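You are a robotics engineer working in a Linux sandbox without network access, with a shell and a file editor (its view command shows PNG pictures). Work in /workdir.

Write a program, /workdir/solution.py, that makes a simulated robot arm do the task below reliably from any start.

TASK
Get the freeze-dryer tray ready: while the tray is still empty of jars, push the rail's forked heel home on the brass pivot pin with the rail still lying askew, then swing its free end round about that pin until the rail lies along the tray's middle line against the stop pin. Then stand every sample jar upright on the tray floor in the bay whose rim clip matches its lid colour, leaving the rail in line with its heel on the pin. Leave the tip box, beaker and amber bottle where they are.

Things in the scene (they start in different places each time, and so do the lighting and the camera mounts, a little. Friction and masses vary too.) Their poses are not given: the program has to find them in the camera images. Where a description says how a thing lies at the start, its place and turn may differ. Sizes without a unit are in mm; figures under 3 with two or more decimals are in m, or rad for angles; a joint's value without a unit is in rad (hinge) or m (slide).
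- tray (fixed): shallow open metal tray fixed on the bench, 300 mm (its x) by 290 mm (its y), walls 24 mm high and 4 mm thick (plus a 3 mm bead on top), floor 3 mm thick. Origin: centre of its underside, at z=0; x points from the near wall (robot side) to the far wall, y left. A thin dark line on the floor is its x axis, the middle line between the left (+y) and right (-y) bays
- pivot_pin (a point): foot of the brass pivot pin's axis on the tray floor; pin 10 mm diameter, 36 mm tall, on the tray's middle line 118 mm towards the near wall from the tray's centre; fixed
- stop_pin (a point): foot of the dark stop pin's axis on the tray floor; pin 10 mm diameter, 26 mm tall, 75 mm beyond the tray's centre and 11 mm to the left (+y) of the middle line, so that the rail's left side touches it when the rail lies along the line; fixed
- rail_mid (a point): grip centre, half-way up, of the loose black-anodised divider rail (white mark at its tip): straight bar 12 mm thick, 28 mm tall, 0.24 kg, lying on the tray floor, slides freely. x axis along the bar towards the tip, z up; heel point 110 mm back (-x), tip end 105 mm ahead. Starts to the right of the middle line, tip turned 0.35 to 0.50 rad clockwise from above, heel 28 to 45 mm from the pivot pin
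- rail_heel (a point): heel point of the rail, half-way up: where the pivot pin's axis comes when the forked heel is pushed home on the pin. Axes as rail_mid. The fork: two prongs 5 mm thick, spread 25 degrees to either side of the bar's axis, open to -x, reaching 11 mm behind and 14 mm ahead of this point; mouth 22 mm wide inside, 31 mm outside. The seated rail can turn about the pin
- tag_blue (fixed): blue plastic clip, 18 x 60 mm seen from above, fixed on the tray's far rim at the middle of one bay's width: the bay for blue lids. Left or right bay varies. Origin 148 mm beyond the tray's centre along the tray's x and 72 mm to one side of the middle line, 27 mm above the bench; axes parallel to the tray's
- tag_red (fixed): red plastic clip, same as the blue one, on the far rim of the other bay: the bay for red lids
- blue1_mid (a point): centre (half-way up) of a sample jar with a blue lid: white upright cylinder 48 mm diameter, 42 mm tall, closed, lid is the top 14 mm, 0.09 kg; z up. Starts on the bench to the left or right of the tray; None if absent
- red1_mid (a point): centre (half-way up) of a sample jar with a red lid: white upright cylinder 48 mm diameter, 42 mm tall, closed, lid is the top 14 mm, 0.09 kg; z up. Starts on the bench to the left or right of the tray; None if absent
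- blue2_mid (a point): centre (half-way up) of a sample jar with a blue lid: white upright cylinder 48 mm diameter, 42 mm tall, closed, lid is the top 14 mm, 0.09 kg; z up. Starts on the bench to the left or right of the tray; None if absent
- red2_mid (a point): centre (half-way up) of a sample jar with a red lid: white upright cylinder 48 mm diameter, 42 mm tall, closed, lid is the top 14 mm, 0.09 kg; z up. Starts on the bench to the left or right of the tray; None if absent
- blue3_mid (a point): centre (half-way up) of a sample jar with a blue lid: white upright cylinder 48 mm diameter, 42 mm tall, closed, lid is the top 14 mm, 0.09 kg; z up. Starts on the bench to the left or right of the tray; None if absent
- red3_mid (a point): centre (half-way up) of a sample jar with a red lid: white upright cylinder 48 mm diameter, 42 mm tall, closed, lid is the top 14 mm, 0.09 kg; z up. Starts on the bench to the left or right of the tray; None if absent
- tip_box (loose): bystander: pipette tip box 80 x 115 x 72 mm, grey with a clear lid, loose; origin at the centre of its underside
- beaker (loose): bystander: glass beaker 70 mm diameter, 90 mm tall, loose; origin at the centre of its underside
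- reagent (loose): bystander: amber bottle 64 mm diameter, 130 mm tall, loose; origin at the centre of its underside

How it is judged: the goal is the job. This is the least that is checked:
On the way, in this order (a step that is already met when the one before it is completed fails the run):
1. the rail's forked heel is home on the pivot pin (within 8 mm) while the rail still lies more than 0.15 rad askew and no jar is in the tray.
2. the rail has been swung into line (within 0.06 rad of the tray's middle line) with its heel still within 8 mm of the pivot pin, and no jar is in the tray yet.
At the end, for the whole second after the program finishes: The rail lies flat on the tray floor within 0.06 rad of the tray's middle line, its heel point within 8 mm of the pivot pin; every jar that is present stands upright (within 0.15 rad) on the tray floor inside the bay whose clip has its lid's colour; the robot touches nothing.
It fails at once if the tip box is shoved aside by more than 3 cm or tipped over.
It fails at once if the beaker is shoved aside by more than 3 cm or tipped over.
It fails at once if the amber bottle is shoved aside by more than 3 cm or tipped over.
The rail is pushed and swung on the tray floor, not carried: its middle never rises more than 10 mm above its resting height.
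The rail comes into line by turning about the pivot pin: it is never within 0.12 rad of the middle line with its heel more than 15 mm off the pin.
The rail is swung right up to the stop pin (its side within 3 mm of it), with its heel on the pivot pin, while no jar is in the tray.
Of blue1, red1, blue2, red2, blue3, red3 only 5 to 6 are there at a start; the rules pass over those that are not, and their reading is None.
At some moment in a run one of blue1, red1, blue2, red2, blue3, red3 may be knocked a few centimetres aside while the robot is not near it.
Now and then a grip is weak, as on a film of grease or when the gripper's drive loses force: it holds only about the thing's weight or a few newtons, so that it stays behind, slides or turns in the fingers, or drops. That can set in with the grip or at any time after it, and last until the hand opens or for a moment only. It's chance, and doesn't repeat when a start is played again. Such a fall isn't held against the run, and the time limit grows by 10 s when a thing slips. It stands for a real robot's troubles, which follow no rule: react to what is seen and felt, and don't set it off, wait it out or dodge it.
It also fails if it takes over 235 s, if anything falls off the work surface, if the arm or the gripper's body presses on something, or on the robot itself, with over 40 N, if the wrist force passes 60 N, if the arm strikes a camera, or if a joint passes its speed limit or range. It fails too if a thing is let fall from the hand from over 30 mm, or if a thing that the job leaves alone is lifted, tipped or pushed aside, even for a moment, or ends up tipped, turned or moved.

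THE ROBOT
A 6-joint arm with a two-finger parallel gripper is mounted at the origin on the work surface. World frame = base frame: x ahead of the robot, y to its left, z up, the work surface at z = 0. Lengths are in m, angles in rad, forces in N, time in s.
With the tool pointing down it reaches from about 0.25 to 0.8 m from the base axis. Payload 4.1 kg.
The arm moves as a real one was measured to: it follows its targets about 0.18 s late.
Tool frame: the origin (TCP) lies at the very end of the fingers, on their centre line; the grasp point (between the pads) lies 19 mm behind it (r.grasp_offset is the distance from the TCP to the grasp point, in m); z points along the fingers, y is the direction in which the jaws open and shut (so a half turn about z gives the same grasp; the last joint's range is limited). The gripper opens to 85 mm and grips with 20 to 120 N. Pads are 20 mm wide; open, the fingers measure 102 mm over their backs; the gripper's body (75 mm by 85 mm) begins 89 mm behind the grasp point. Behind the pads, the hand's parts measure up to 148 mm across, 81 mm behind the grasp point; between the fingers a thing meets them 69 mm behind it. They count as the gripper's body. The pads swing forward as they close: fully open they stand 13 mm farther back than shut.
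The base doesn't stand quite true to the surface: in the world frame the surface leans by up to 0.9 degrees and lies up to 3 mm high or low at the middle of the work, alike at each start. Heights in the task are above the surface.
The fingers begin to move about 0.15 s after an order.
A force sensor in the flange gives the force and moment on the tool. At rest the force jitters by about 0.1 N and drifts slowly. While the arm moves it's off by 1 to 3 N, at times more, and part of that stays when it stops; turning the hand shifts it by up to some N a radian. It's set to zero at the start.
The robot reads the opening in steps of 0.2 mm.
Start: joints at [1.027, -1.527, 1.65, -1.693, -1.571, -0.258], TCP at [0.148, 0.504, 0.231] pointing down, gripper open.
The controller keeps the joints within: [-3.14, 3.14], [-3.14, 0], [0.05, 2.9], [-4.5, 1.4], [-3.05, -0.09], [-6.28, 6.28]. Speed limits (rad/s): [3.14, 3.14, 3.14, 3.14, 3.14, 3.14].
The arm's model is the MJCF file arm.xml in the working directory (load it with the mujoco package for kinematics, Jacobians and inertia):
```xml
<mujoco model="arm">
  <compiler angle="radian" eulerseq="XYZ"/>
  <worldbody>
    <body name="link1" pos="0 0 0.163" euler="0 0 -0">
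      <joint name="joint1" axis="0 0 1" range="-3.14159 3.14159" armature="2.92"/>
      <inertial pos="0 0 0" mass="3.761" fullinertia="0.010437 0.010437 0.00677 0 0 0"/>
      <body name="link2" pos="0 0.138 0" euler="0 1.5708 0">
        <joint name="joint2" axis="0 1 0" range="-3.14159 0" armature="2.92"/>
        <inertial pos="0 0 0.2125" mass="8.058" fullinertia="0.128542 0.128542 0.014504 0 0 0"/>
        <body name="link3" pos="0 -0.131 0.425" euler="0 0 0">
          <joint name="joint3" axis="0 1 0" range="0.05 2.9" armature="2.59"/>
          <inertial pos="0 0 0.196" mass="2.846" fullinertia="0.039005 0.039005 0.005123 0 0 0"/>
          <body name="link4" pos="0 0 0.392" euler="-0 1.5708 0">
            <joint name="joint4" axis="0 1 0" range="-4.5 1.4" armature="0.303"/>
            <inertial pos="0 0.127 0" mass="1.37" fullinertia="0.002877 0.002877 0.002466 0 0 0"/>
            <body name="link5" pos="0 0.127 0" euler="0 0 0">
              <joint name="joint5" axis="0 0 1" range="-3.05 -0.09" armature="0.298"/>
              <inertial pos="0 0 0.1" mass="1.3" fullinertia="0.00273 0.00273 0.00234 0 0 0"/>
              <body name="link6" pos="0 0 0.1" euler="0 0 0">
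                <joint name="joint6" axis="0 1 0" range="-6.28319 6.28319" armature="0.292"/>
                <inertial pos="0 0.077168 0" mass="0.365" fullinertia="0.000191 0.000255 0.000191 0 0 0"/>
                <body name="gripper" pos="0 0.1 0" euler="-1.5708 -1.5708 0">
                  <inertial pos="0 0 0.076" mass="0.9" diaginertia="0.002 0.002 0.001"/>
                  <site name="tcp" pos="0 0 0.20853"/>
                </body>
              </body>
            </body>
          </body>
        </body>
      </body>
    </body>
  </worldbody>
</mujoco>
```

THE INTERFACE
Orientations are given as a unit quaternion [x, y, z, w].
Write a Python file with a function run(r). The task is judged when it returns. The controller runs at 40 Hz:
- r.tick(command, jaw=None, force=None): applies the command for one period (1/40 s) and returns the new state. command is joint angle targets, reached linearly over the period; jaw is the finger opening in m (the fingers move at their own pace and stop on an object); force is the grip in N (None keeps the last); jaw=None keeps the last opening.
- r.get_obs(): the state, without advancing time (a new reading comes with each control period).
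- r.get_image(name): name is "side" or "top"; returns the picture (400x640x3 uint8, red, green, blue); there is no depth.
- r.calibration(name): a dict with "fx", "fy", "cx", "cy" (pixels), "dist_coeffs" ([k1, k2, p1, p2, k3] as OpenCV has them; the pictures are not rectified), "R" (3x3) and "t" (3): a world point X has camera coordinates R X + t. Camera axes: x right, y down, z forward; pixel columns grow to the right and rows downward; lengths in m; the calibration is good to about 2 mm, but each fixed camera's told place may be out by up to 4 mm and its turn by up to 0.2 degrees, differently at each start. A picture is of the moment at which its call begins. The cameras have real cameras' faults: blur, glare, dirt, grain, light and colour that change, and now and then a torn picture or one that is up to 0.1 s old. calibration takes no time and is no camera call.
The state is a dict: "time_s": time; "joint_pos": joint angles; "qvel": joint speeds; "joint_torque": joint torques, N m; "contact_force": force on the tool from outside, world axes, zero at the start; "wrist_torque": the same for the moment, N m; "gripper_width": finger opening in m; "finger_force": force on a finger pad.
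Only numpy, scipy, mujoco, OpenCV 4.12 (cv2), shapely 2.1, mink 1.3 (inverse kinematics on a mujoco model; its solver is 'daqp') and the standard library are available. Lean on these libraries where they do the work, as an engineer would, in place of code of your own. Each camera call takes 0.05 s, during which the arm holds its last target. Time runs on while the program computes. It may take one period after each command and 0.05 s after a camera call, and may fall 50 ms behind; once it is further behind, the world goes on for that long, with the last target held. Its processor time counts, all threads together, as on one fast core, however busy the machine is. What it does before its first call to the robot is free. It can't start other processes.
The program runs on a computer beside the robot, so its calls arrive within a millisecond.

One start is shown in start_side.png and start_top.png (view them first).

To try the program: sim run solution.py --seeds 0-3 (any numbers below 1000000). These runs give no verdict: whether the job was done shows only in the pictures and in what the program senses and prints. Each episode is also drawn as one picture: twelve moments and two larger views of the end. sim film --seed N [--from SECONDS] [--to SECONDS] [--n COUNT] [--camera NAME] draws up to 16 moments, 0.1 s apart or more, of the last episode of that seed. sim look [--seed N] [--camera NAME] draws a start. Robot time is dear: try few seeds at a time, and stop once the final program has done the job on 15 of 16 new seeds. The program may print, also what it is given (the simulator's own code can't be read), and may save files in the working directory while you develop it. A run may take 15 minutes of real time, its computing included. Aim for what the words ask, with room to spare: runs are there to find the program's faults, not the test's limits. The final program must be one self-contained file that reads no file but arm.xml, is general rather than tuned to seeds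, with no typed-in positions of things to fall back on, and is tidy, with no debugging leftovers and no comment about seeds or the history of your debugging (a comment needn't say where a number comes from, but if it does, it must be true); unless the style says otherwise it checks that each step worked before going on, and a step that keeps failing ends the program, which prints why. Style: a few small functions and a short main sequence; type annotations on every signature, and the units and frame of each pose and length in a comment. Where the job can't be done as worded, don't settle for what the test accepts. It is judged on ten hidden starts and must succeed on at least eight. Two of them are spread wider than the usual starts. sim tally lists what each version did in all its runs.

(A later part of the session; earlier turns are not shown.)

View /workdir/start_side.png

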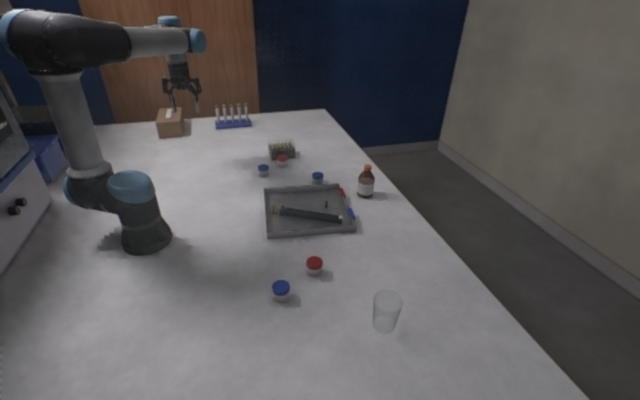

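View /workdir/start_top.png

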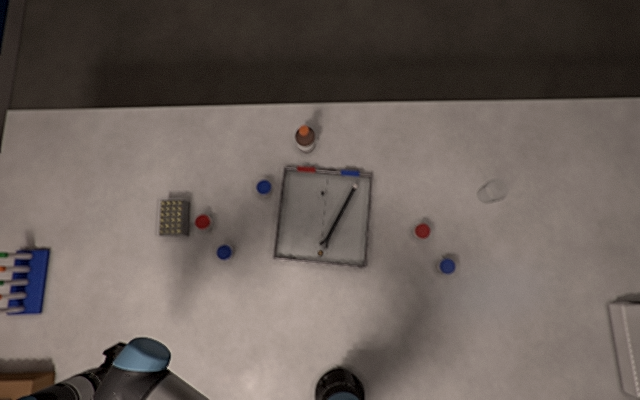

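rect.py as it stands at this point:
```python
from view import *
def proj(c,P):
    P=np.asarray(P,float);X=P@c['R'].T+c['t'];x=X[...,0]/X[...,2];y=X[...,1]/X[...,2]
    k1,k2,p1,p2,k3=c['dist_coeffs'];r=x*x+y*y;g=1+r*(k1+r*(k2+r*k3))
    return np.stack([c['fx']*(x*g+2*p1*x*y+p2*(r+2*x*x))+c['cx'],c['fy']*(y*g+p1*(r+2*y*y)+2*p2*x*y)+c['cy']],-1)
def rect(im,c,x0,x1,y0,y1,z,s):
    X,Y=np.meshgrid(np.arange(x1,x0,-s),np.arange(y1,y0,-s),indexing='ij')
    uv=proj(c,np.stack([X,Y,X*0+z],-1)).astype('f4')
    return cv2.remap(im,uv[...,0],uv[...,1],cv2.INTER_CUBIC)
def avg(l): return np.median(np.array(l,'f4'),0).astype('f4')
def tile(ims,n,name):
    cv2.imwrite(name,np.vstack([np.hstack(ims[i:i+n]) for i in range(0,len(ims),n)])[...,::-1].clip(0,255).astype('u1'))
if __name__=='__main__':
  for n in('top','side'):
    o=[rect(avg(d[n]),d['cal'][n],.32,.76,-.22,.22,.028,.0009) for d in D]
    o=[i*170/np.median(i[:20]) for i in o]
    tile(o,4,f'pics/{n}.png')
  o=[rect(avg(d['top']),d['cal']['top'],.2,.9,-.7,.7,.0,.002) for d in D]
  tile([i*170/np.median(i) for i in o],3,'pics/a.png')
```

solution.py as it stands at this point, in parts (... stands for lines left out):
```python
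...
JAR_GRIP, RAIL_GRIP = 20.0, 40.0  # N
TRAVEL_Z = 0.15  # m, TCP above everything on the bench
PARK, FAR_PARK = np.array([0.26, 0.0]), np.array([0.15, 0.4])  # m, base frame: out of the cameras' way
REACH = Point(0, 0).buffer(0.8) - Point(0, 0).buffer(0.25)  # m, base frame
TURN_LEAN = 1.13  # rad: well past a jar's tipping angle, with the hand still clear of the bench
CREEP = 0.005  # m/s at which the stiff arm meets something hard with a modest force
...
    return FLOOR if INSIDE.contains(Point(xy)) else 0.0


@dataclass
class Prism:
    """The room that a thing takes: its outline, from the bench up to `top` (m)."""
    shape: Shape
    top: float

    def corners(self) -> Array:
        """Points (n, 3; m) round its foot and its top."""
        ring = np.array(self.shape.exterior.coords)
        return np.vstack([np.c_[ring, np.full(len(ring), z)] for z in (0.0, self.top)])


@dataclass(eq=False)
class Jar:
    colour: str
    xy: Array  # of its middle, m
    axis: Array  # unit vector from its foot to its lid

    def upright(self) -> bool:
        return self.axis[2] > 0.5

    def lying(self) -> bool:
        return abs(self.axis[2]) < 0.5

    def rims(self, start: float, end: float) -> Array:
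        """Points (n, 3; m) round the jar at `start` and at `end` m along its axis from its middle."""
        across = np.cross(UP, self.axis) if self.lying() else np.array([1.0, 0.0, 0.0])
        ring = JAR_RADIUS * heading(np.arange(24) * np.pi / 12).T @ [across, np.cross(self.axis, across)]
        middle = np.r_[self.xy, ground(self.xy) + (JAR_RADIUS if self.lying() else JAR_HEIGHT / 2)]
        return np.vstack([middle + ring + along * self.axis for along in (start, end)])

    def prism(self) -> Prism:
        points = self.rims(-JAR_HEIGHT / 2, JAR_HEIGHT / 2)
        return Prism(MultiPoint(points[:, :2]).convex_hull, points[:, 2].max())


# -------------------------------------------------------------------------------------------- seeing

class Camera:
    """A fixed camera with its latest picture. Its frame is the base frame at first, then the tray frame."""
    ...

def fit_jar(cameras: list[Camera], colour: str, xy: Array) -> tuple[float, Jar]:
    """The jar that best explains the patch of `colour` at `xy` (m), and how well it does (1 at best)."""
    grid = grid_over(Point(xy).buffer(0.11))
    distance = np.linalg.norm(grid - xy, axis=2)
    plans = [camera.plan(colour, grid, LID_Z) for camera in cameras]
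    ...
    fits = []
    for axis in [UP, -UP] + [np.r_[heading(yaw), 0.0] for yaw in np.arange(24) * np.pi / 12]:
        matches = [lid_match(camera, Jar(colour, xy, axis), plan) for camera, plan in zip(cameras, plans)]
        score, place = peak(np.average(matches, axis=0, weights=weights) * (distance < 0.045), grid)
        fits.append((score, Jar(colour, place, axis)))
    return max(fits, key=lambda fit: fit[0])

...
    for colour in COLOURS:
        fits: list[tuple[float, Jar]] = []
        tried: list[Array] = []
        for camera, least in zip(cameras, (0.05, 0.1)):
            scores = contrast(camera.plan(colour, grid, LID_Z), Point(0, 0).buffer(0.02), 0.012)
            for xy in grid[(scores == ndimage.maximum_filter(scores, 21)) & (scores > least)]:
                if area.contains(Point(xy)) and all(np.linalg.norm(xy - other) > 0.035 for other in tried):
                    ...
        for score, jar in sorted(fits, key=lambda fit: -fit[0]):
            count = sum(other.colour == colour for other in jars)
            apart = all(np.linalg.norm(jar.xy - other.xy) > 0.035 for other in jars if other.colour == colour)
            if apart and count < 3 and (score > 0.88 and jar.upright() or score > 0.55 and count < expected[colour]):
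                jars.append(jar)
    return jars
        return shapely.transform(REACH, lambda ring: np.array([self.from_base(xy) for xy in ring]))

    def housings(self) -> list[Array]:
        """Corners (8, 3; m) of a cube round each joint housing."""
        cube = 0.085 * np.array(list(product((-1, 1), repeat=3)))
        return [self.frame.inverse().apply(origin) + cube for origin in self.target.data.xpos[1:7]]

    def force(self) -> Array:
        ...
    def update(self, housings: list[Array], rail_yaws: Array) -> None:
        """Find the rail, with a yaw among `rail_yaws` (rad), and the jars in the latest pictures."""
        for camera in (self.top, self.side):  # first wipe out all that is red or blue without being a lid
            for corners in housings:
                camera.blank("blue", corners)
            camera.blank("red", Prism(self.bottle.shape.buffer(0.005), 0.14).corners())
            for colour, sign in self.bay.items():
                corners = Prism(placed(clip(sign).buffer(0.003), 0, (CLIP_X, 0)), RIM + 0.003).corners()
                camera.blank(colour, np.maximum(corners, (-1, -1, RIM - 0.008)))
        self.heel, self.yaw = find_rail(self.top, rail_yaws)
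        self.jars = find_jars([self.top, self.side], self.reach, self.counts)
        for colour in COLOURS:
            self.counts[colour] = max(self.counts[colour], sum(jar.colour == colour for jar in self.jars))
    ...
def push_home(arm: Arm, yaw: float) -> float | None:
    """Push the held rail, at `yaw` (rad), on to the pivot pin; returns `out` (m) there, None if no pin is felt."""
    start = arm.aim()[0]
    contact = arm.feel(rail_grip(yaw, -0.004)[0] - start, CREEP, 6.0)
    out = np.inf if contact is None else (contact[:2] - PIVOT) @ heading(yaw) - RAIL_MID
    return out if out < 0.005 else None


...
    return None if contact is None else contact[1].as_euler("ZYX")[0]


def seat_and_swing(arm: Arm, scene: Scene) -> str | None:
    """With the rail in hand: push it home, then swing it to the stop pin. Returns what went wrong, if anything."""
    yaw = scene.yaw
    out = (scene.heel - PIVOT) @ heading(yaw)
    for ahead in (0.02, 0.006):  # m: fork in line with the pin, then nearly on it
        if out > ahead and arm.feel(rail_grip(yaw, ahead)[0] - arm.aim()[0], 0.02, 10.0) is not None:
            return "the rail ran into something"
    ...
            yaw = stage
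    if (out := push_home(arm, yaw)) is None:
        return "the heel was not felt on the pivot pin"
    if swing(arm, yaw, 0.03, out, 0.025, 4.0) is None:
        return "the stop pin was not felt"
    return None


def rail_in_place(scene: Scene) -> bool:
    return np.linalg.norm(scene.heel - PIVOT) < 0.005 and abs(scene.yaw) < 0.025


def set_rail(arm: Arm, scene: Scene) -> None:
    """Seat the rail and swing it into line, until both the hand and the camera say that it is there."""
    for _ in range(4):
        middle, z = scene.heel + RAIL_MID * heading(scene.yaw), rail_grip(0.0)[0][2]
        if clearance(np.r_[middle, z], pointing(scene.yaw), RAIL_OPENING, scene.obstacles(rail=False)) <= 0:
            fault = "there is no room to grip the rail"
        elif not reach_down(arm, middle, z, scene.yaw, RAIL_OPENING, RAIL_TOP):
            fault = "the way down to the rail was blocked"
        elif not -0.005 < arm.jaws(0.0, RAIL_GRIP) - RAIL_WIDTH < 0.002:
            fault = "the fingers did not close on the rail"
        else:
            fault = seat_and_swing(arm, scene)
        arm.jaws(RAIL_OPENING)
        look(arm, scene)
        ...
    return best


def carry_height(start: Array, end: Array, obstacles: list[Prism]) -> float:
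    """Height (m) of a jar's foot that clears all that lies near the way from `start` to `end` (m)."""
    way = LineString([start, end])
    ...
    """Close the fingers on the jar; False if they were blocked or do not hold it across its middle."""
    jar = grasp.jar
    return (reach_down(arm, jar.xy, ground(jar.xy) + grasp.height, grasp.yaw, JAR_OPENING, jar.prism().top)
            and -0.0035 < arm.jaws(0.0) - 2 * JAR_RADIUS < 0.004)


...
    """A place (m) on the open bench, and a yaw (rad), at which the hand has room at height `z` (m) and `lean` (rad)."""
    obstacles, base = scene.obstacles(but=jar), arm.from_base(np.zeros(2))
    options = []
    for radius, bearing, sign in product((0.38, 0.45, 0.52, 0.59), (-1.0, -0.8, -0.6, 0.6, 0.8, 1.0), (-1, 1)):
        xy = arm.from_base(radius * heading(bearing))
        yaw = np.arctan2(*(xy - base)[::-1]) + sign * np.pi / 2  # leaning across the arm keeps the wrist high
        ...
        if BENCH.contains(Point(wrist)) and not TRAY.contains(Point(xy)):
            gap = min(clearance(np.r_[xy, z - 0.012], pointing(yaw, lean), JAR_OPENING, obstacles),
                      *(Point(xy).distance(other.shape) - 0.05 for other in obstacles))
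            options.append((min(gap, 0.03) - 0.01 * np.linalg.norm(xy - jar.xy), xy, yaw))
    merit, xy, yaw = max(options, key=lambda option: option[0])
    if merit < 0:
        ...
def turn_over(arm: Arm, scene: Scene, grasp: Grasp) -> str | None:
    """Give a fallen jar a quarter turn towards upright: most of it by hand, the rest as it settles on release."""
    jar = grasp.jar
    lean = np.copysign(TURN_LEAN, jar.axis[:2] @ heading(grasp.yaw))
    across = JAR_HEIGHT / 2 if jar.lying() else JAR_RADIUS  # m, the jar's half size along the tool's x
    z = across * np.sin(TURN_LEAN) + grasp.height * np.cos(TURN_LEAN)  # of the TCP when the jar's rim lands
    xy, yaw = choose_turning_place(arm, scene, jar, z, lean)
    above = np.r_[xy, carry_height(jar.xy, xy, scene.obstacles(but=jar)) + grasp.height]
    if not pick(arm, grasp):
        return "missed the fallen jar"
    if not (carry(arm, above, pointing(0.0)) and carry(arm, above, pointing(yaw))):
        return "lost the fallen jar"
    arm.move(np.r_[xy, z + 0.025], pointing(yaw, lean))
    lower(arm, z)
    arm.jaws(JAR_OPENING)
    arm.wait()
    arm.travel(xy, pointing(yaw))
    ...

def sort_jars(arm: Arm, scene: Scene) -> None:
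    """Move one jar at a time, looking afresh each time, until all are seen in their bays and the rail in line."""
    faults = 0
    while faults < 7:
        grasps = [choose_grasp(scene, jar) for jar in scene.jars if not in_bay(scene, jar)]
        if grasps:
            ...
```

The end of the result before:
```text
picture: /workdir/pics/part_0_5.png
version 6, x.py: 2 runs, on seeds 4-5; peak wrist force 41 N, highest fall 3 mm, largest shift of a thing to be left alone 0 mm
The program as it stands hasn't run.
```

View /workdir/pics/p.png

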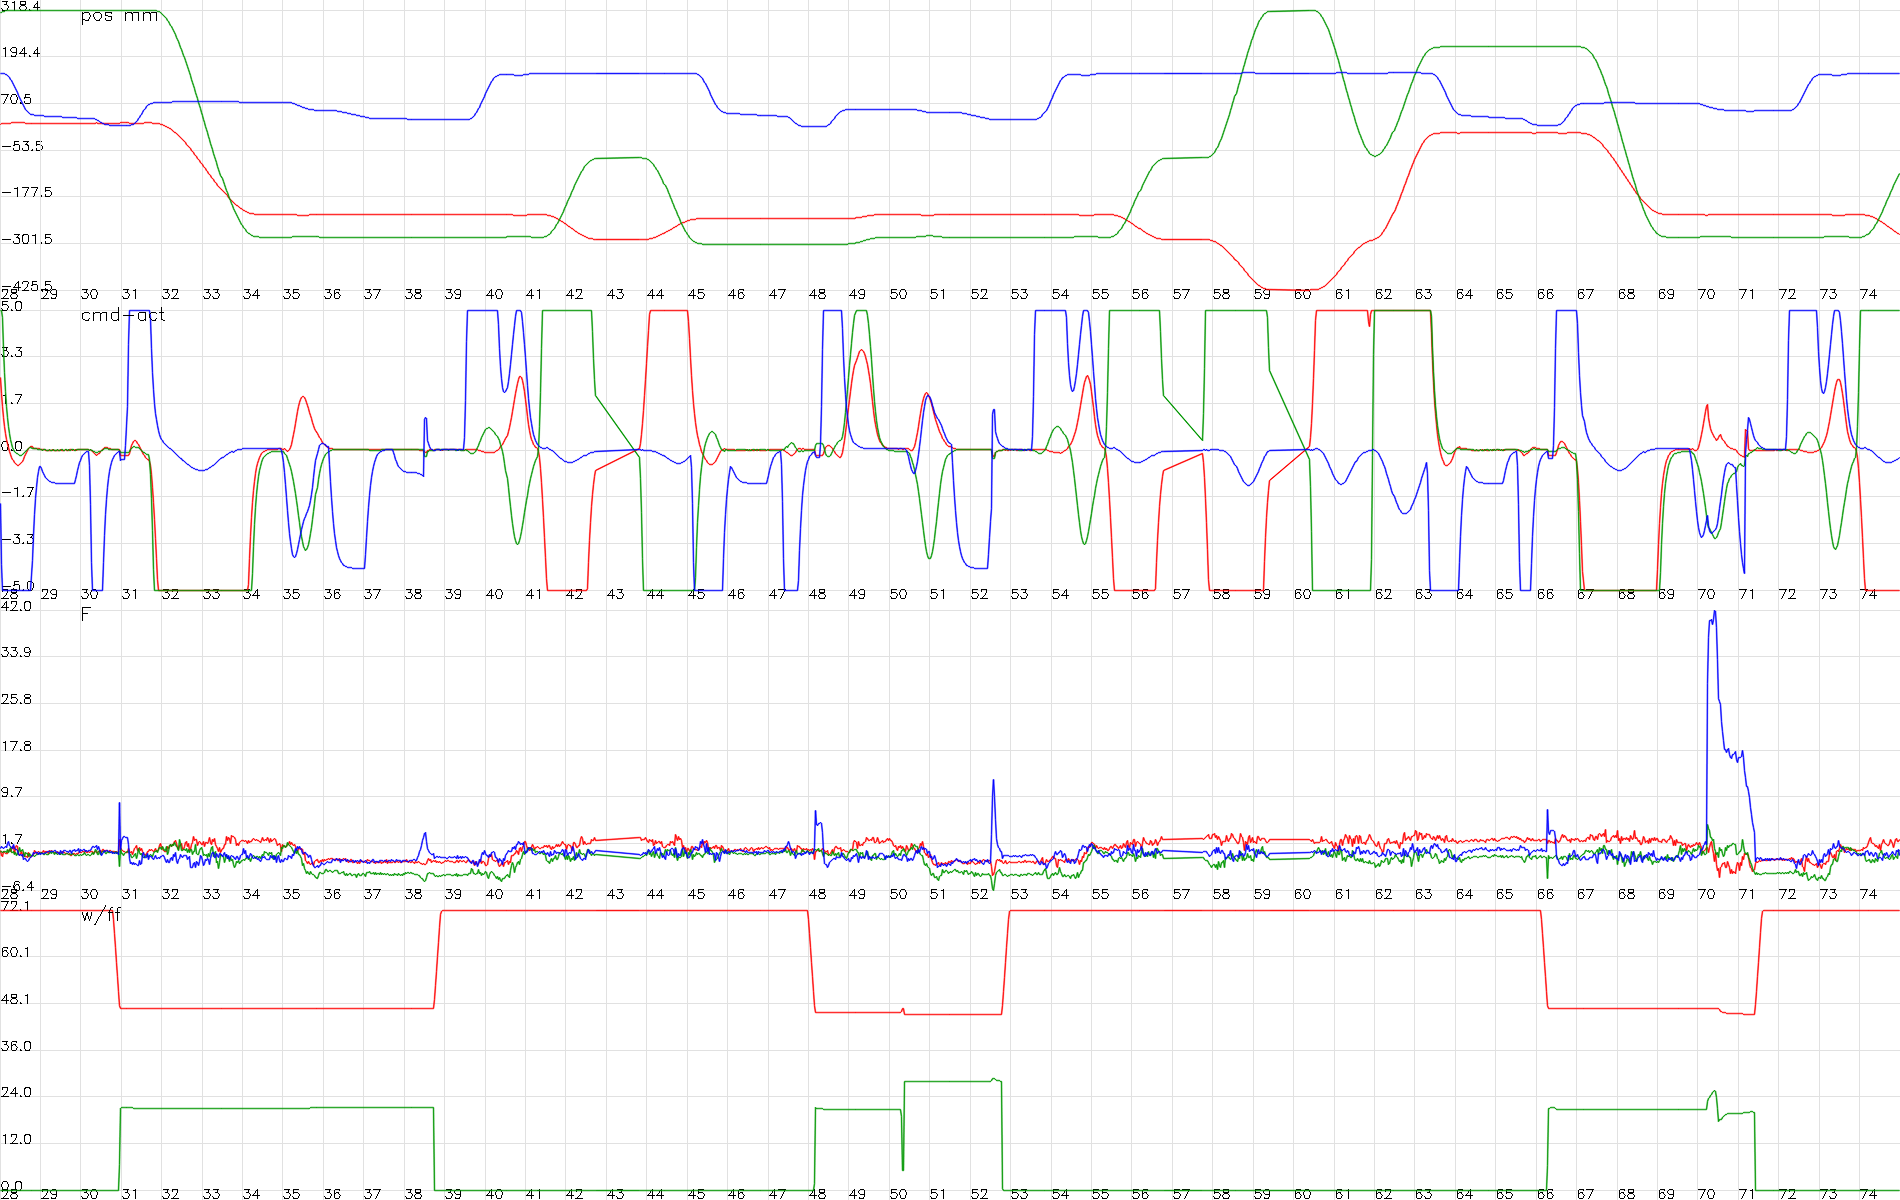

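```bash
cd /workdir; cat > rp.py <<'E'
import pickle,glob,sys,numpy as np,cv2,time
import solution as S
from shapely import Point
def load(n,k):
    sn=pickle.load(open(glob.glob(f'logs/{n}*')[0],'rb'))['sn'][k];cams=[]
    for nm in('top','side'):
        c=S.Camera.__new__(S.Camera);c.name=nm;c.rotation,c.shift,c.centre,c.focal,c.lens=sn['cam'][nm]
        it=iter(sn['pic'][nm])
        class R: get_image=staticmethod(lambda n:next(it))
        c.r=R;c.snap(3);cams.append(c)
    sc=S.Scene(*cams,sn['bay'],sn['reach'],S.Prism(sn['bottle'],.13));sc.counts=dict(sn['counts']);sc.bystanders=[S.Prism(*b) for b in sn['by']]
    return sc,sn
def show(sn,sc,xy):
    o=[]
    for c in(sc.top,sc.side):
        p=c.project(np.r_[xy,.02]).astype(int);sl=np.s_[p[1]-20:p[1]+20,p[0]-20:p[0]+20]
        for im in(np.median(sn['pic'][c.name],0)[sl]*1.4,np.dstack([c.maps['red'],c.maps['red']*0,c.maps['blue']])[sl]*800):
            o.append(cv2.resize(im.clip(0,255).astype('u1'),None,fx=7,fy=7,interpolation=cv2.INTER_CUBIC))
    return np.hstack(o)
if __name__=='__main__':
    f=S.fit_jar
    def g(c,col,xy,*a):
        s,j=f(c,col,xy,*a)
        if s<.92 or not j.upright():print('   ',col,(xy*1000).round(),round(s,2),(j.xy*1000).round(),j.axis.round(1))
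        return s,j
    S.fit_jar=g;rows=[]
    for n,k,xy in[('001',1,(-.236,-.304)),('001',2,(-.236,-.304)),('001',4,(-.163,-.229)),('002',2,(-.144,-.439)),('002',4,(-.156,.267)),('002',6,(-.03,.08))]:
        sc,sn=load(n,k);print(n,k);t=time.time();sc.update(sn['hous'],np.arange(-.6,.05,.04));print([(j.colour,j.axis.round(1).tolist()) for j in sc.jars if not j.upright()],len(sc.jars),round(time.time()-t,2));rows.append(show(sn,sc,xy))
    cv2.imwrite('pics/a.png',np.vstack(rows)[...,::-1])
E
python3 rp.py
```

View /workdir/pics/a.png

```text
001 1
    blue [-246. -316.] 0.96 [-236. -304.] [-0.5 -0.9  0. ]
[('blue', [-0.5, -0.9, 0.0])] 6 0.78
001 2
[] 5 0.71
001 4
    red [-164. -238.] 0.65 [-163. -229.] [0. 0. 1.]
[] 5 0.71
002 2
    red [-296.   -6.] 0.55 [-298.   -6.] [0. 0. 1.]
    red [-50. 444.] 0.64 [-49. 461.] [ 0.3 -1.   0. ]
    red [-350.  424.] 0.77 [-350.  419.] [0. 0. 1.]
[] 4 0.92
002 4
    red [-296.   -4.] 0.49 [-281.    8.] [-0.7 -0.7  0. ]
    red [-168.  278.] 0.91 [-156.  267.] [-0.7  0.7  0. ]
[('red', [-0.7, 0.7, 0.0])] 4 0.83
002 6
    red [-294.   -4.] 0.56 [-295.   -2.] [0. 0. 1.]
    red [-44.  68.] 0.88 [-32.  80.] [-0.7 -0.7  0. ]
    red [-52. 442.] 0.61 [-51. 461.] [ 0.3 -1.   0. ]
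    red [-362.  436.] 0.79 [-354.  439.] [0. 0. 1.]
[('red', [-0.7, -0.7, 0.0])] 4 0.93
```

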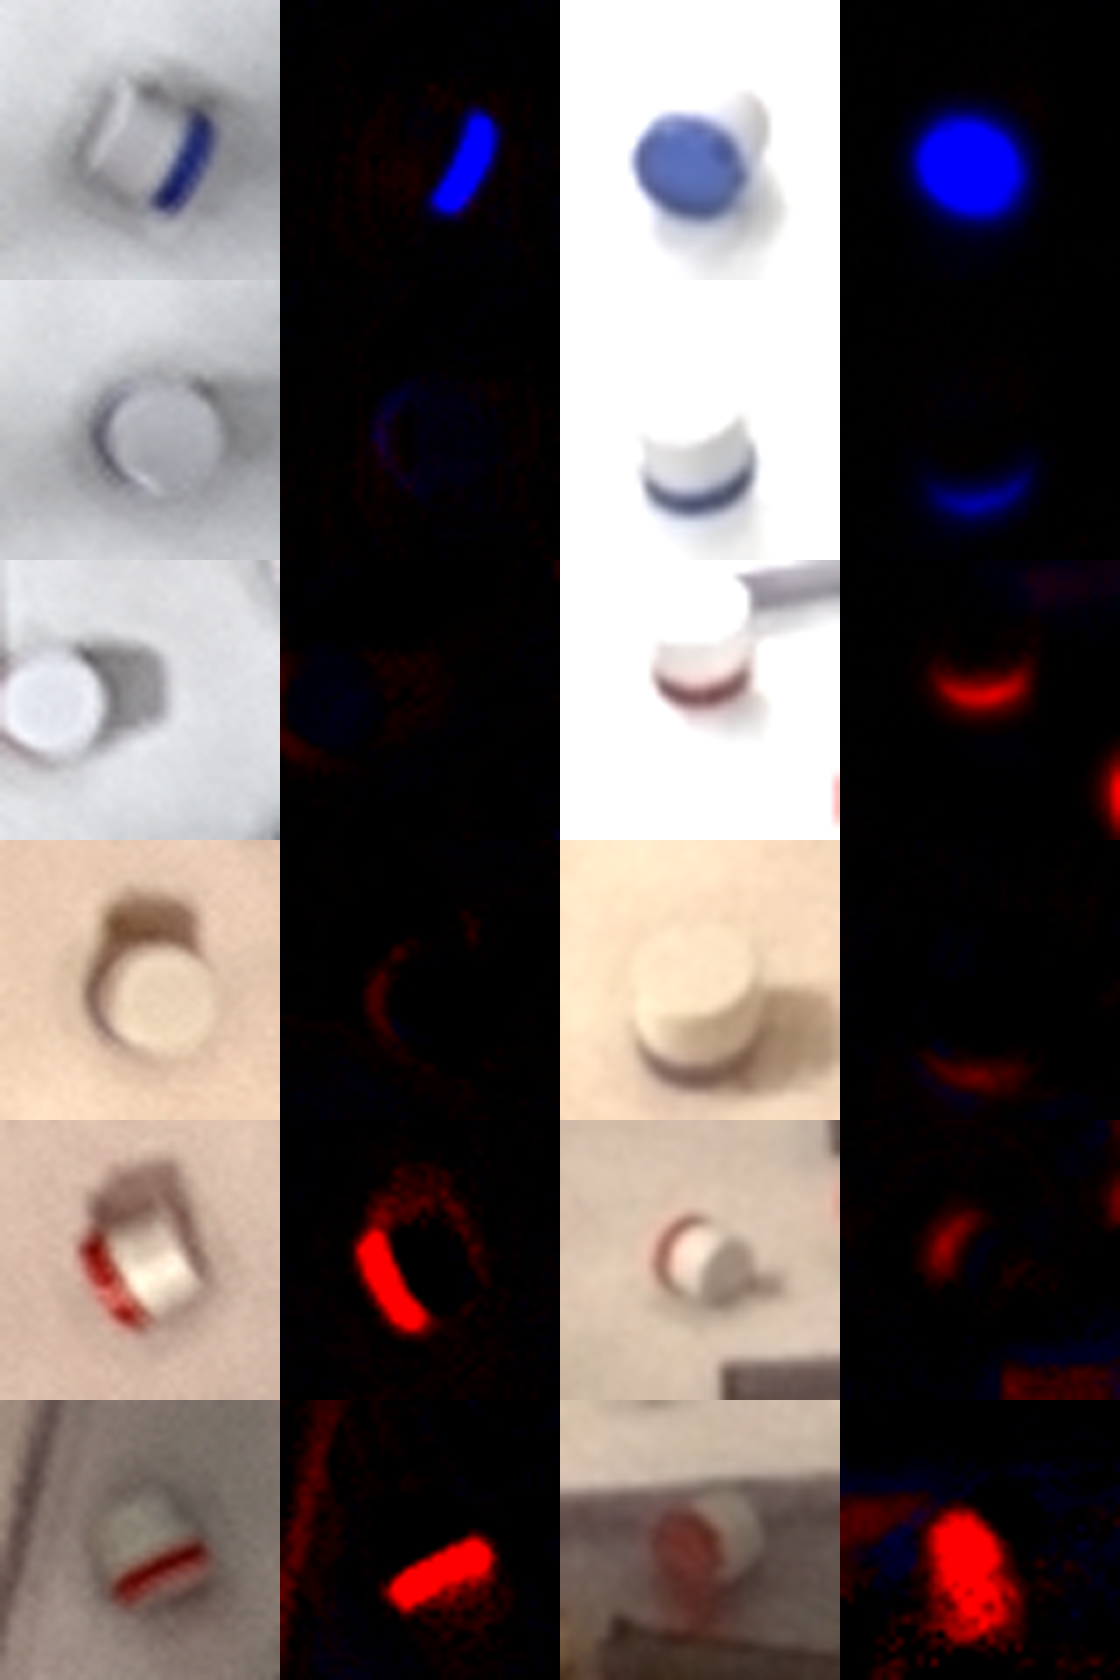

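```bash
cd /workdir; python3 - <<'E'
s=open('solution.py').read()
def rep(a,b):
    global s
    assert s.count(a)==1,(a,s.count(a)); s=s.replace(a,b)
rep("Point(xy).buffer(0.11))","Point(xy).buffer(0.13))")
rep("weights=weights) * (distance < 0.045), grid)","weights=weights)\n                            * (distance < (0.07 if axis[2] < 0 else 0.035)), grid)")
rep('''        for camera, least in zip(cameras, (0.05, 0.1)):
''','''        for camera, least in ((cameras[0], 0.05), (cameras[1], 0.1), (cameras[1], 0.025)):
            if least < 0.05 and sum(score > 0.85 for score, _ in fits) >= expected[colour]:
                break  # faint patches matter only when a jar is missing: upside down, it shows little lid
''')
rep("if apart and count < 3 and (score > 0.88 and jar.upright() or score > 0.55 and count < expected[colour]):","sure = score > 0.88 and jar.upright() and count < 3\n            if apart and area.contains(Point(jar.xy)) and (sure or score > 0.68 and count < expected[colour]):")
rep('''round each joint housing."""''','''round each joint housing and round the hand."""''')
rep('''        return [self.frame.inverse().apply(origin) + cube for origin in self.target.data.xpos[1:7]]''','''        joints = [self.frame.inverse().apply(origin) + cube for origin in self.target.data.xpos[1:]]
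        return joints + [self.aim()[0] + 0.08 * UP + cube]''')
rep('''            for corners in housings:
                camera.blank("blue", corners)
''','''            for colour, corners in product(COLOURS, housings):
                camera.blank(colour, corners)
''')
rep("self.jars = find_jars([self.top, self.side], self.reach, self.counts)","area = self.reach - shapely.union_all([self.bottle.shape] + [thing.shape for thing in self.bystanders])\n        self.jars = find_jars([self.top, self.side], area, self.counts)")
rep("buffer(0.8) - Point(0, 0).buffer(0.25)","buffer(0.85) - Point(0, 0).buffer(0.22)")
# rail
rep("rail_grip(yaw, -0.004)","rail_grip(yaw, -0.008)");rep("out if out < 0.005","out if out < 0.008")
rep("(0.02, 0.006):  # m","(0.02, 0.009):  # m")
rep('''    if swing(arm, yaw, 0.03, out, 0.025, 4.0) is None:
        return "the stop pin was not felt"
    return None''','''    stopped = swing(arm, yaw, 0.025, out, 0.025, 5.0)
    return "the stop pin was not felt" if stopped is None or stopped < -0.008 else None''')
rep("def seat_and_swing(arm: Arm, scene: Scene) -> str | None:","def seat_and_swing(arm: Arm, heel: Array, yaw: float) -> str | None:")
rep('''With the rail in hand: push it home, then swing it to the stop pin. Returns what went wrong, if anything."""
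    yaw = scene.yaw
    out = (scene.heel''','''Push the held rail home from `heel` (m), `yaw` (rad), then swing it to the stop pin; returns any fault."""
    out = (heel''')
rep("< 0.005 and abs(scene.yaw) < 0.025","< 0.006 and abs(scene.yaw) < 0.03")
rep('''rail_grip(0.0)[0][2]
        if clearance(np.r_[middle, z], pointing(scene.yaw),''','''rail_grip(0.0)[0][2]
        yaw = min(scene.yaw, 0.0)  # the stop pin allows no more
        if clearance(np.r_[middle, z], pointing(yaw),''')
rep("middle, z, scene.yaw, RAIL_OPENING","middle, z, yaw, RAIL_OPENING");rep("seat_and_swing(arm, scene)","seat_and_swing(arm, scene.heel, yaw)")
# grasps
a=s.index("@dataclass\nclass Grasp");b=s.index("def carry_height")
s=s[:a]+'''@dataclass
class Grasp:
    jar: Jar
    yaw: float  # rad, as `pointing` takes it
    height: float  # of the TCP above what the jar rests on, m
    span: float  # of the jar between the pads, m
    gap: float  # from the open hand to the nearest other thing, m


def choose_grasp(scene: Scene, jar: Jar) -> Grasp:
    """The grasp of `jar` with most room, of the first kind that has enough."""
    if jar.lying():  # across its barrel, else by its ends
        along = np.arctan2(jar.axis[1], jar.axis[0])
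        kinds = [([(along + np.pi / 2) % np.pi - np.pi / 2], 0.008, 2 * JAR_RADIUS),
                 ([along % np.pi - np.pi / 2], 0.008, JAR_HEIGHT)]
    else:  # deep, else with the fingertips above the walls and the rail
        kinds = [(np.arange(-6, 6) * np.pi / 12, height, 2 * JAR_RADIUS) for height in (0.012, 0.028)]
    obstacles, best = scene.obstacles(but=jar), []
    for yaws, height, span in kinds:
        position = np.r_[jar.xy, ground(jar.xy) + height]
        grasps = [Grasp(jar, yaw, height, span, clearance(position, pointing(yaw), JAR_OPENING, obstacles))
                  for yaw in yaws]
        best.append(max(grasps, key=lambda grasp: min(grasp.gap, 0.03) - 0.002 * abs(grasp.yaw)))
    return max(best, key=lambda grasp: min(grasp.gap, 0.004))


'''+s[b:]
rep("arm.jaws(0.0) - 2 * JAR_RADIUS < 0.004","arm.jaws(0.0) - grasp.span < 0.004")
rep("-0.0035 <","-0.004 <")
rep('''    lean = np.copysign(TURN_LEAN, jar.axis[:2] @ heading(grasp.yaw))
''','''    lean = np.copysign(TURN_LEAN, jar.axis[:2] @ heading(grasp.yaw))
    if grasp.span == JAR_HEIGHT:  # held by its ends it cannot be turned, only brought out into the open
        lean = 0.0
''')
rep("z = across * np.sin(TURN_LEAN) + grasp.height * np.cos(TURN_LEAN)  # of the TCP when the jar's rim lands","z = across * abs(np.sin(lean)) + grasp.height * np.cos(lean)  # m, of the TCP when the jar lands")
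rep("    arm.move(np.r_[xy, z + 0.025], pointing(yaw, lean))\n","    arm.move(np.r_[xy, z + JAR_HEIGHT + 0.005], pointing(yaw, lean))\n")
rep("    lower(arm, z)\n","    if not lower(arm, z):\n        raise Failure(\"something unseen is under the jar being turned\")\n")
rep("product((0.38, 0.45, 0.52, 0.59), (-1.0, -0.8, -0.6, 0.6, 0.8, 1.0), (-1, 1))","product((0.38, 0.45, 0.52, 0.59), (-1.1, -0.9, -0.7, 0.7, 0.9, 1.1), (-1, 1))")
rep("options.append((min(gap, 0.03) - 0.01 * np","options.append((min(gap, 0.02) - 0.01 * np")
a=s.index("    faults = 0\n");b=s.index("def run(")
s=s[:a]+'''    for _ in range(14):
        grasps = [choose_grasp(scene, jar) for jar in scene.jars if not in_bay(scene, jar)]
        grasp = max(grasps, key=lambda grasp: min(grasp.gap, 0.015) - 0.01 * abs(grasp.jar.xy[1]), default=None)
        if grasp and grasp.gap > 0.0005:
            fault = (put_in_bay if grasp.jar.upright() else turn_over)(arm, scene, grasp)
            arm.jaws(JAR_OPENING)
        elif grasp:
            fault = "there is no room to grip a jar"
        elif scene.jar_missing():
            fault = "a jar is not to be seen"
        elif not rail_in_place(scene):
            fault = "the rail had been moved"
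            set_rail(arm, scene)
        else:
            return
        if fault:
            print(fault)
        look(arm, scene)
    raise Failure("the jars could not be sorted")


'''+s[b:]
open('solution.py','w').write(s)
E
python3 rp.py; cat > off2.py <<'E'
from rect import *
import solution as S,time
from shapely import box,Point
from scipy.spatial.transform import Rotation as Ro
from scipy import ndimage
import shapely
class R:
    def __init__(s,d): s.d=d;s.i=0
    def calibration(s,n): return s.d['cal'][n]
    def get_image(s,n): s.i+=1; return s.d[n][s.i%len(s.d[n])]
def draw(im,c,g,z,col):
    p=np.array(g.exterior.coords);uv=c.project(np.c_[p,np.full(len(p),z)])
    cv2.polylines(im,[(uv*16).astype('i4')],True,col,1,cv2.LINE_AA,4)
bp=S.best_pose;sc_=[]
def b(*a): o=bp(*a);sc_.append(round(o[0],2));return o
S.best_pose=b
A=[]
for i,d in enumerate(D):
    sc_.clear();r=R(d);top,side=S.Camera(r,'top'),S.Camera(r,'side');top.snap(5);side.snap(5)
    m,yaw,sd=S.find_clips(top,box(.4,-.45,.92,.45),np.arange(-.6,.61,.06),(1,-1))
    c0=m-.148*S.heading(yaw);f=S.rigid(np.r_[c0,-.0015-.0146*(c0[1]-.044)-.0027*(c0[0]-.56)],Ro.from_rotvec([-.0146,.0027,0])*Ro.from_euler('z',yaw))
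    for c in(top,side):
        c.rebase(f);m=S.find_clips(c,Point(.148,0).buffer(.13),np.array([-.01,.01]),[sd])[0];c.centre+=c.project(np.r_[m,.027])-c.project(np.r_[.148,0,.027])
    sc=S.Scene(top,side,{'red':sd,'blue':-sd},S.placed(S.REACH,0,f.inverse().translation()[:2]),S.find_bottle(top));sc.update([],np.arange(-.8,0,.04))
    sc.bystanders=[sc.bottle,S.find_tip_box(top)];ob=sc.obstacles();bk=S.find_beaker(top,side,ob);sc.bystanders.append(bk)
    grid=S.grid_over(S.BENCH);g=S.glass_match(top,grid)+ndimage.maximum_filter(S.glass_match(side,grid),5)
    g=g*~shapely.contains_xy(shapely.union_all([S.TRAY]+[o.shape for o in ob]).buffer(.025),grid[...,0],grid[...,1])
    print(i,sc_,len(sc.jars),'beaker',g.max().round(2),(g*(np.linalg.norm(grid-bk.shape.centroid.coords[0],axis=2)>.05)).max().round(2),'gaps',sorted(round(S.choose_grasp(sc,j).gap*1000) for j in sc.jars))
    im=avg(d['top']);im=(im*150/np.median(im[150:300])).clip(0,255).astype('u1')
    for b_ in sc.bystanders: draw(im,top,b_.shape,b_.top,(0,255,0))
    for j in sc.jars: draw(im,top,j.prism().shape,.042,(255,255,0))
    A.append(im[90:330,120:540])
tile(A,4,'pics/a.png')
E
python3 off2.py
```

View /workdir/pics/a.png

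```text
001 1
    blue [-246. -316.] 0.96 [-236. -304.] [-0.5 -0.9  0. ]
[('blue', [-0.5, -0.9, 0.0])] 6 0.77
001 2
    blue [-242. -358.] 0.87 [-242. -311.] [-0. -0. -1.]
    blue [  82. -126.] 0.4 [ 115. -119.] [ 0.3 -1.   0. ]
    blue [-76. -50.] 0.49 [-57.   1.] [-0. -0. -1.]
    blue [-130.  106.] 0.61 [-132.  101.] [0. 0. 1.]
    blue [120. 106.] 0.66 [132. 132.] [-0.5 -0.9  0. ]
    blue [-342.  388.] 0.78 [-359.  417.] [1.  0.3 0. ]
    blue [-346.  436.] 0.85 [-332.  443.] [-1.  -0.3  0. ]
    blue [-382.  598.] 0.56 [-374.  626.] [-1.  -0.3  0. ]
    blue [-394.  634.] 0.57 [-374.  626.] [-1.  -0.3  0. ]
[('blue', [-0.0, -0.0, -1.0])] 6 1.48
001 4
    red [-164. -238.] 0.85 [-160. -185.] [-0. -0. -1.]
    blue [-240. -358.] 0.89 [-242. -311.] [-0. -0. -1.]
    blue [-78. -50.] 0.51 [-64.   3.] [-0. -0. -1.]
    blue [118. 102.] 0.67 [128. 131.] [-0.3 -1.   0. ]
    blue [-130.  106.] 0.57 [-132.  102.] [0. 0. 1.]
    blue [-322.  256.] 0.73 [-337.  260.] [1. 0. 0.]
    blue [-342.  400.] 0.83 [-361.  427.] [1.  0.3 0. ]
    blue [-346.  446.] 0.88 [-332.  444.] [-1.  -0.3  0. ]
    blue [-380.  588.] 0.54 [-374.  621.] [-1.  -0.3  0. ]
    blue [-394.  634.] 0.56 [-375.  625.] [-1.  -0.3  0. ]
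[('red', [-0.0, -0.0, -1.0]), ('blue', [-0.0, -0.0, -1.0])] 6 1.48
002 2
    red [-50. 444.] 0.64 [-49. 461.] [ 0.3 -1.   0. ]
    red [-350.  424.] 0.77 [-350.  419.] [0. 0. 1.]
[] 4 0.84
002 4
    red [-168.  278.] 0.91 [-156.  267.] [-0.7  0.7  0. ]
[('red', [-0.7, 0.7, 0.0])] 4 0.76
002 6
    red [-44.  68.] 0.88 [-32.  80.] [-0.7 -0.7  0. ]
    red [-52. 442.] 0.61 [-51. 461.] [ 0.3 -1.   0. ]
    red [-362.  436.] 0.79 [-354.  439.] [0. 0. 1.]
    red [-342.  640.] 0.61 [-337.  642.] [-0.5 -0.9  0. ]
[('red', [-0.7, -0.7, 0.0])] 4 1.02
0 [0.44, 0.08, 0.44, 0.21, 0.55, 0.07] 5 beaker 1.15 0.42 gaps [35, 45, 45, 48, 63]
1 [0.51, 0.1, 0.51, 0.16, 0.54, 0.07] 6 beaker 0.8 0.38 gaps [25, 31, 32, 37, 62, 70]
2 [0.57, 0.1, 0.56, 0.15, 0.77, 0.05] 6 beaker 0.98 0.42 gaps [30, 30, 30, 35, 35, 91]
3 [0.46, 0.09, 0.47, 0.11, 0.62, 0.05] 5 beaker 0.76 0.47 gaps [33, 34, 39, 46, 90]
4 [0.08, 0.51, 0.51, 0.19, 0.65, 0.06] 6 beaker 0.97 0.41 gaps [35, 35, 38, 47, 92, 122]
5 [0.49, 0.11, 0.49, 0.21, 0.61, 0.07] 5 beaker 0.86 0.42 gaps [49, 49, 63, 70, 102]
6 [0.1, 0.53, 0.53, 0.22, 0.79, 0.06] 5 beaker 0.8 0.44 gaps [29, 33, 36, 52, 128]
7 [0.46, 0.09, 0.45, 0.16, 0.59, 0.06] 5 beaker 0.9 0.41 gaps [24, 30, 50, 50, 57]
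8 [0.09, 0.5, 0.5, 0.17, 0.72, 0.09] 5 beaker 1.0 0.44 gaps [33, 34, 34, 36, 69]
9 [0.1, 0.48, 0.47, 0.18, 0.63, 0.05] 5 beaker 0.95 0.45 gaps [37, 37, 37, 53, 65]
10 [0.51, 0.08, 0.51, 0.21, 0.67, 0.08] 5 beaker 0.92 0.37 gaps [30, 30, 42, 67, 70]
11 [0.08, 0.41, 0.41, 0.22, 0.33, 0.07] 6 beaker 0.98 0.36 gaps [36, 38, 45, 77, 79, 127]
12 [0.52, 0.09, 0.53, 0.21, 0.53, 0.1] 6 beaker 0.77 0.38 gaps [38, 40, 48, 68, 107, 117]
13 [0.1, 0.37, 0.37, 0.21, 0.48, 0.08] 6 beaker 0.82 0.35 gaps [32, 47, 51, 51, 61, 93]
14 [0.07, 0.41, 0.41, 0.15, 0.43, 0.06] 6 beaker 0.78 0.32 gaps [30, 37, 42, 51, 62, 126]
15 [0.53, 0.11, 0.54, 0.15, 0.55, 0.03] 6 beaker 0.91 0.3 gaps [30, 42, 48, 61, 74, 88]
16 [0.51, 0.09, 0.51, 0.24, 0.58, 0.08] 5 beaker 0.83 0.38 gaps [30, 30, 32, 34, 34]
17 [0.07, 0.49, 0.48, 0.23, 0.46, 0.08] 6 beaker 0.93 0.37 gaps [25, 25, 30, 30, 30, 120]
18 [0.08, 0.5, 0.5, 0.17, 0.59, 0.06] 6 beaker 1.1 0.39 gaps [24, 30, 32, 98, 98, 104]
19 [0.08, 0.55, 0.55, 0.16, 0.79, 0.07] 5 beaker 1.04 0.45 gaps [34, 42, 42, 62, 62]
20 [0.3, 0.08, 0.31, 0.19, 0.35, 0.07] 6 beaker 0.98 0.41 gaps [37, 38, 40, 48, 62, 76]
21 [0.08, 0.46, 0.46, 0.14, 0.31, 0.07] 6 beaker 0.92 0.45 gaps [32, 33, 33, 36, 44, 125]
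22 [0.08, 0.37, 0.37, 0.17, 0.42, 0.06] 5 beaker 1.02 0.37 gaps [31, 31, 39, 67, 80]
23 [0.13, 0.5, 0.5, 0.18, 0.59, 0.1] 5 beaker 0.84 0.33 gaps [35, 41, 44, 66, 94]
24 [0.59, 0.07, 0.59, 0.14, 0.92, 0.04] 6 beaker 1.17 0.46 gaps [32, 35, 35, 56, 70, 101]
25 [0.41, 0.15, 0.41, 0.18, 0.54, 0.06] 6 beaker 1.11 0.35 gaps [32, 33, 33, 34, 40, 57]
26 [0.45, 0.06, 0.46, 0.2, 0.59, 0.07] 6 beaker 0.9 0.41 gaps [39, 42, 43, 75, 75, 111]
27 [0.07, 0.53, 0.53, 0.19, 0.68, 0.08] 6 beaker 0.92 0.41 gaps [37, 42, 53, 55, 65, 78]
28 [0.56, 0.11, 0.57, 0.09, 0.61, 0.05] 6 beaker 0.94 0.62 gaps [31, 32, 33, 34, 38, 51]
29 [0.41, 0.08, 0.41, 0.21, 0.67, 0.08] 6 beaker 0.86 0.42 gaps [17, 26, 29, 30, 31, 36]
30 [0.11, 0.56, 0.56, 0.16, 0.62, 0.1] 5 beaker 1.09 0.41 gaps [23, 24, 35, 38, 84]
31 [0.49, 0.1, 0.49, 0.16, 0.54, 0.1] 6 beaker 0.94 0.35 gaps [41, 62, 62, 71, 71, 137]
32 [0.09, 0.51, 0.51, 0.2, 0.57, 0.04] 5 beaker 0.91 0.38 gaps [31, 31, 43, 48, 53]
33 [0.52, 0.14, 0.51, 0.17, 0.69, 0.08] 6 beaker 0.72 0.38 gaps [31, 35, 37, 50, 50, 78]
34 [0.08, 0.5, 0.5, 0.19, 0.77, 0.07] 6 beaker 0.92 0.38 gaps [30, 36, 37, 46, 60, 72]
35 [0.1, 0.5, 0.5, 0.16, 0.65, 0.07] 6 beaker 0.73 0.48 gaps [31, 36, 39, 43, 67, 115]
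```

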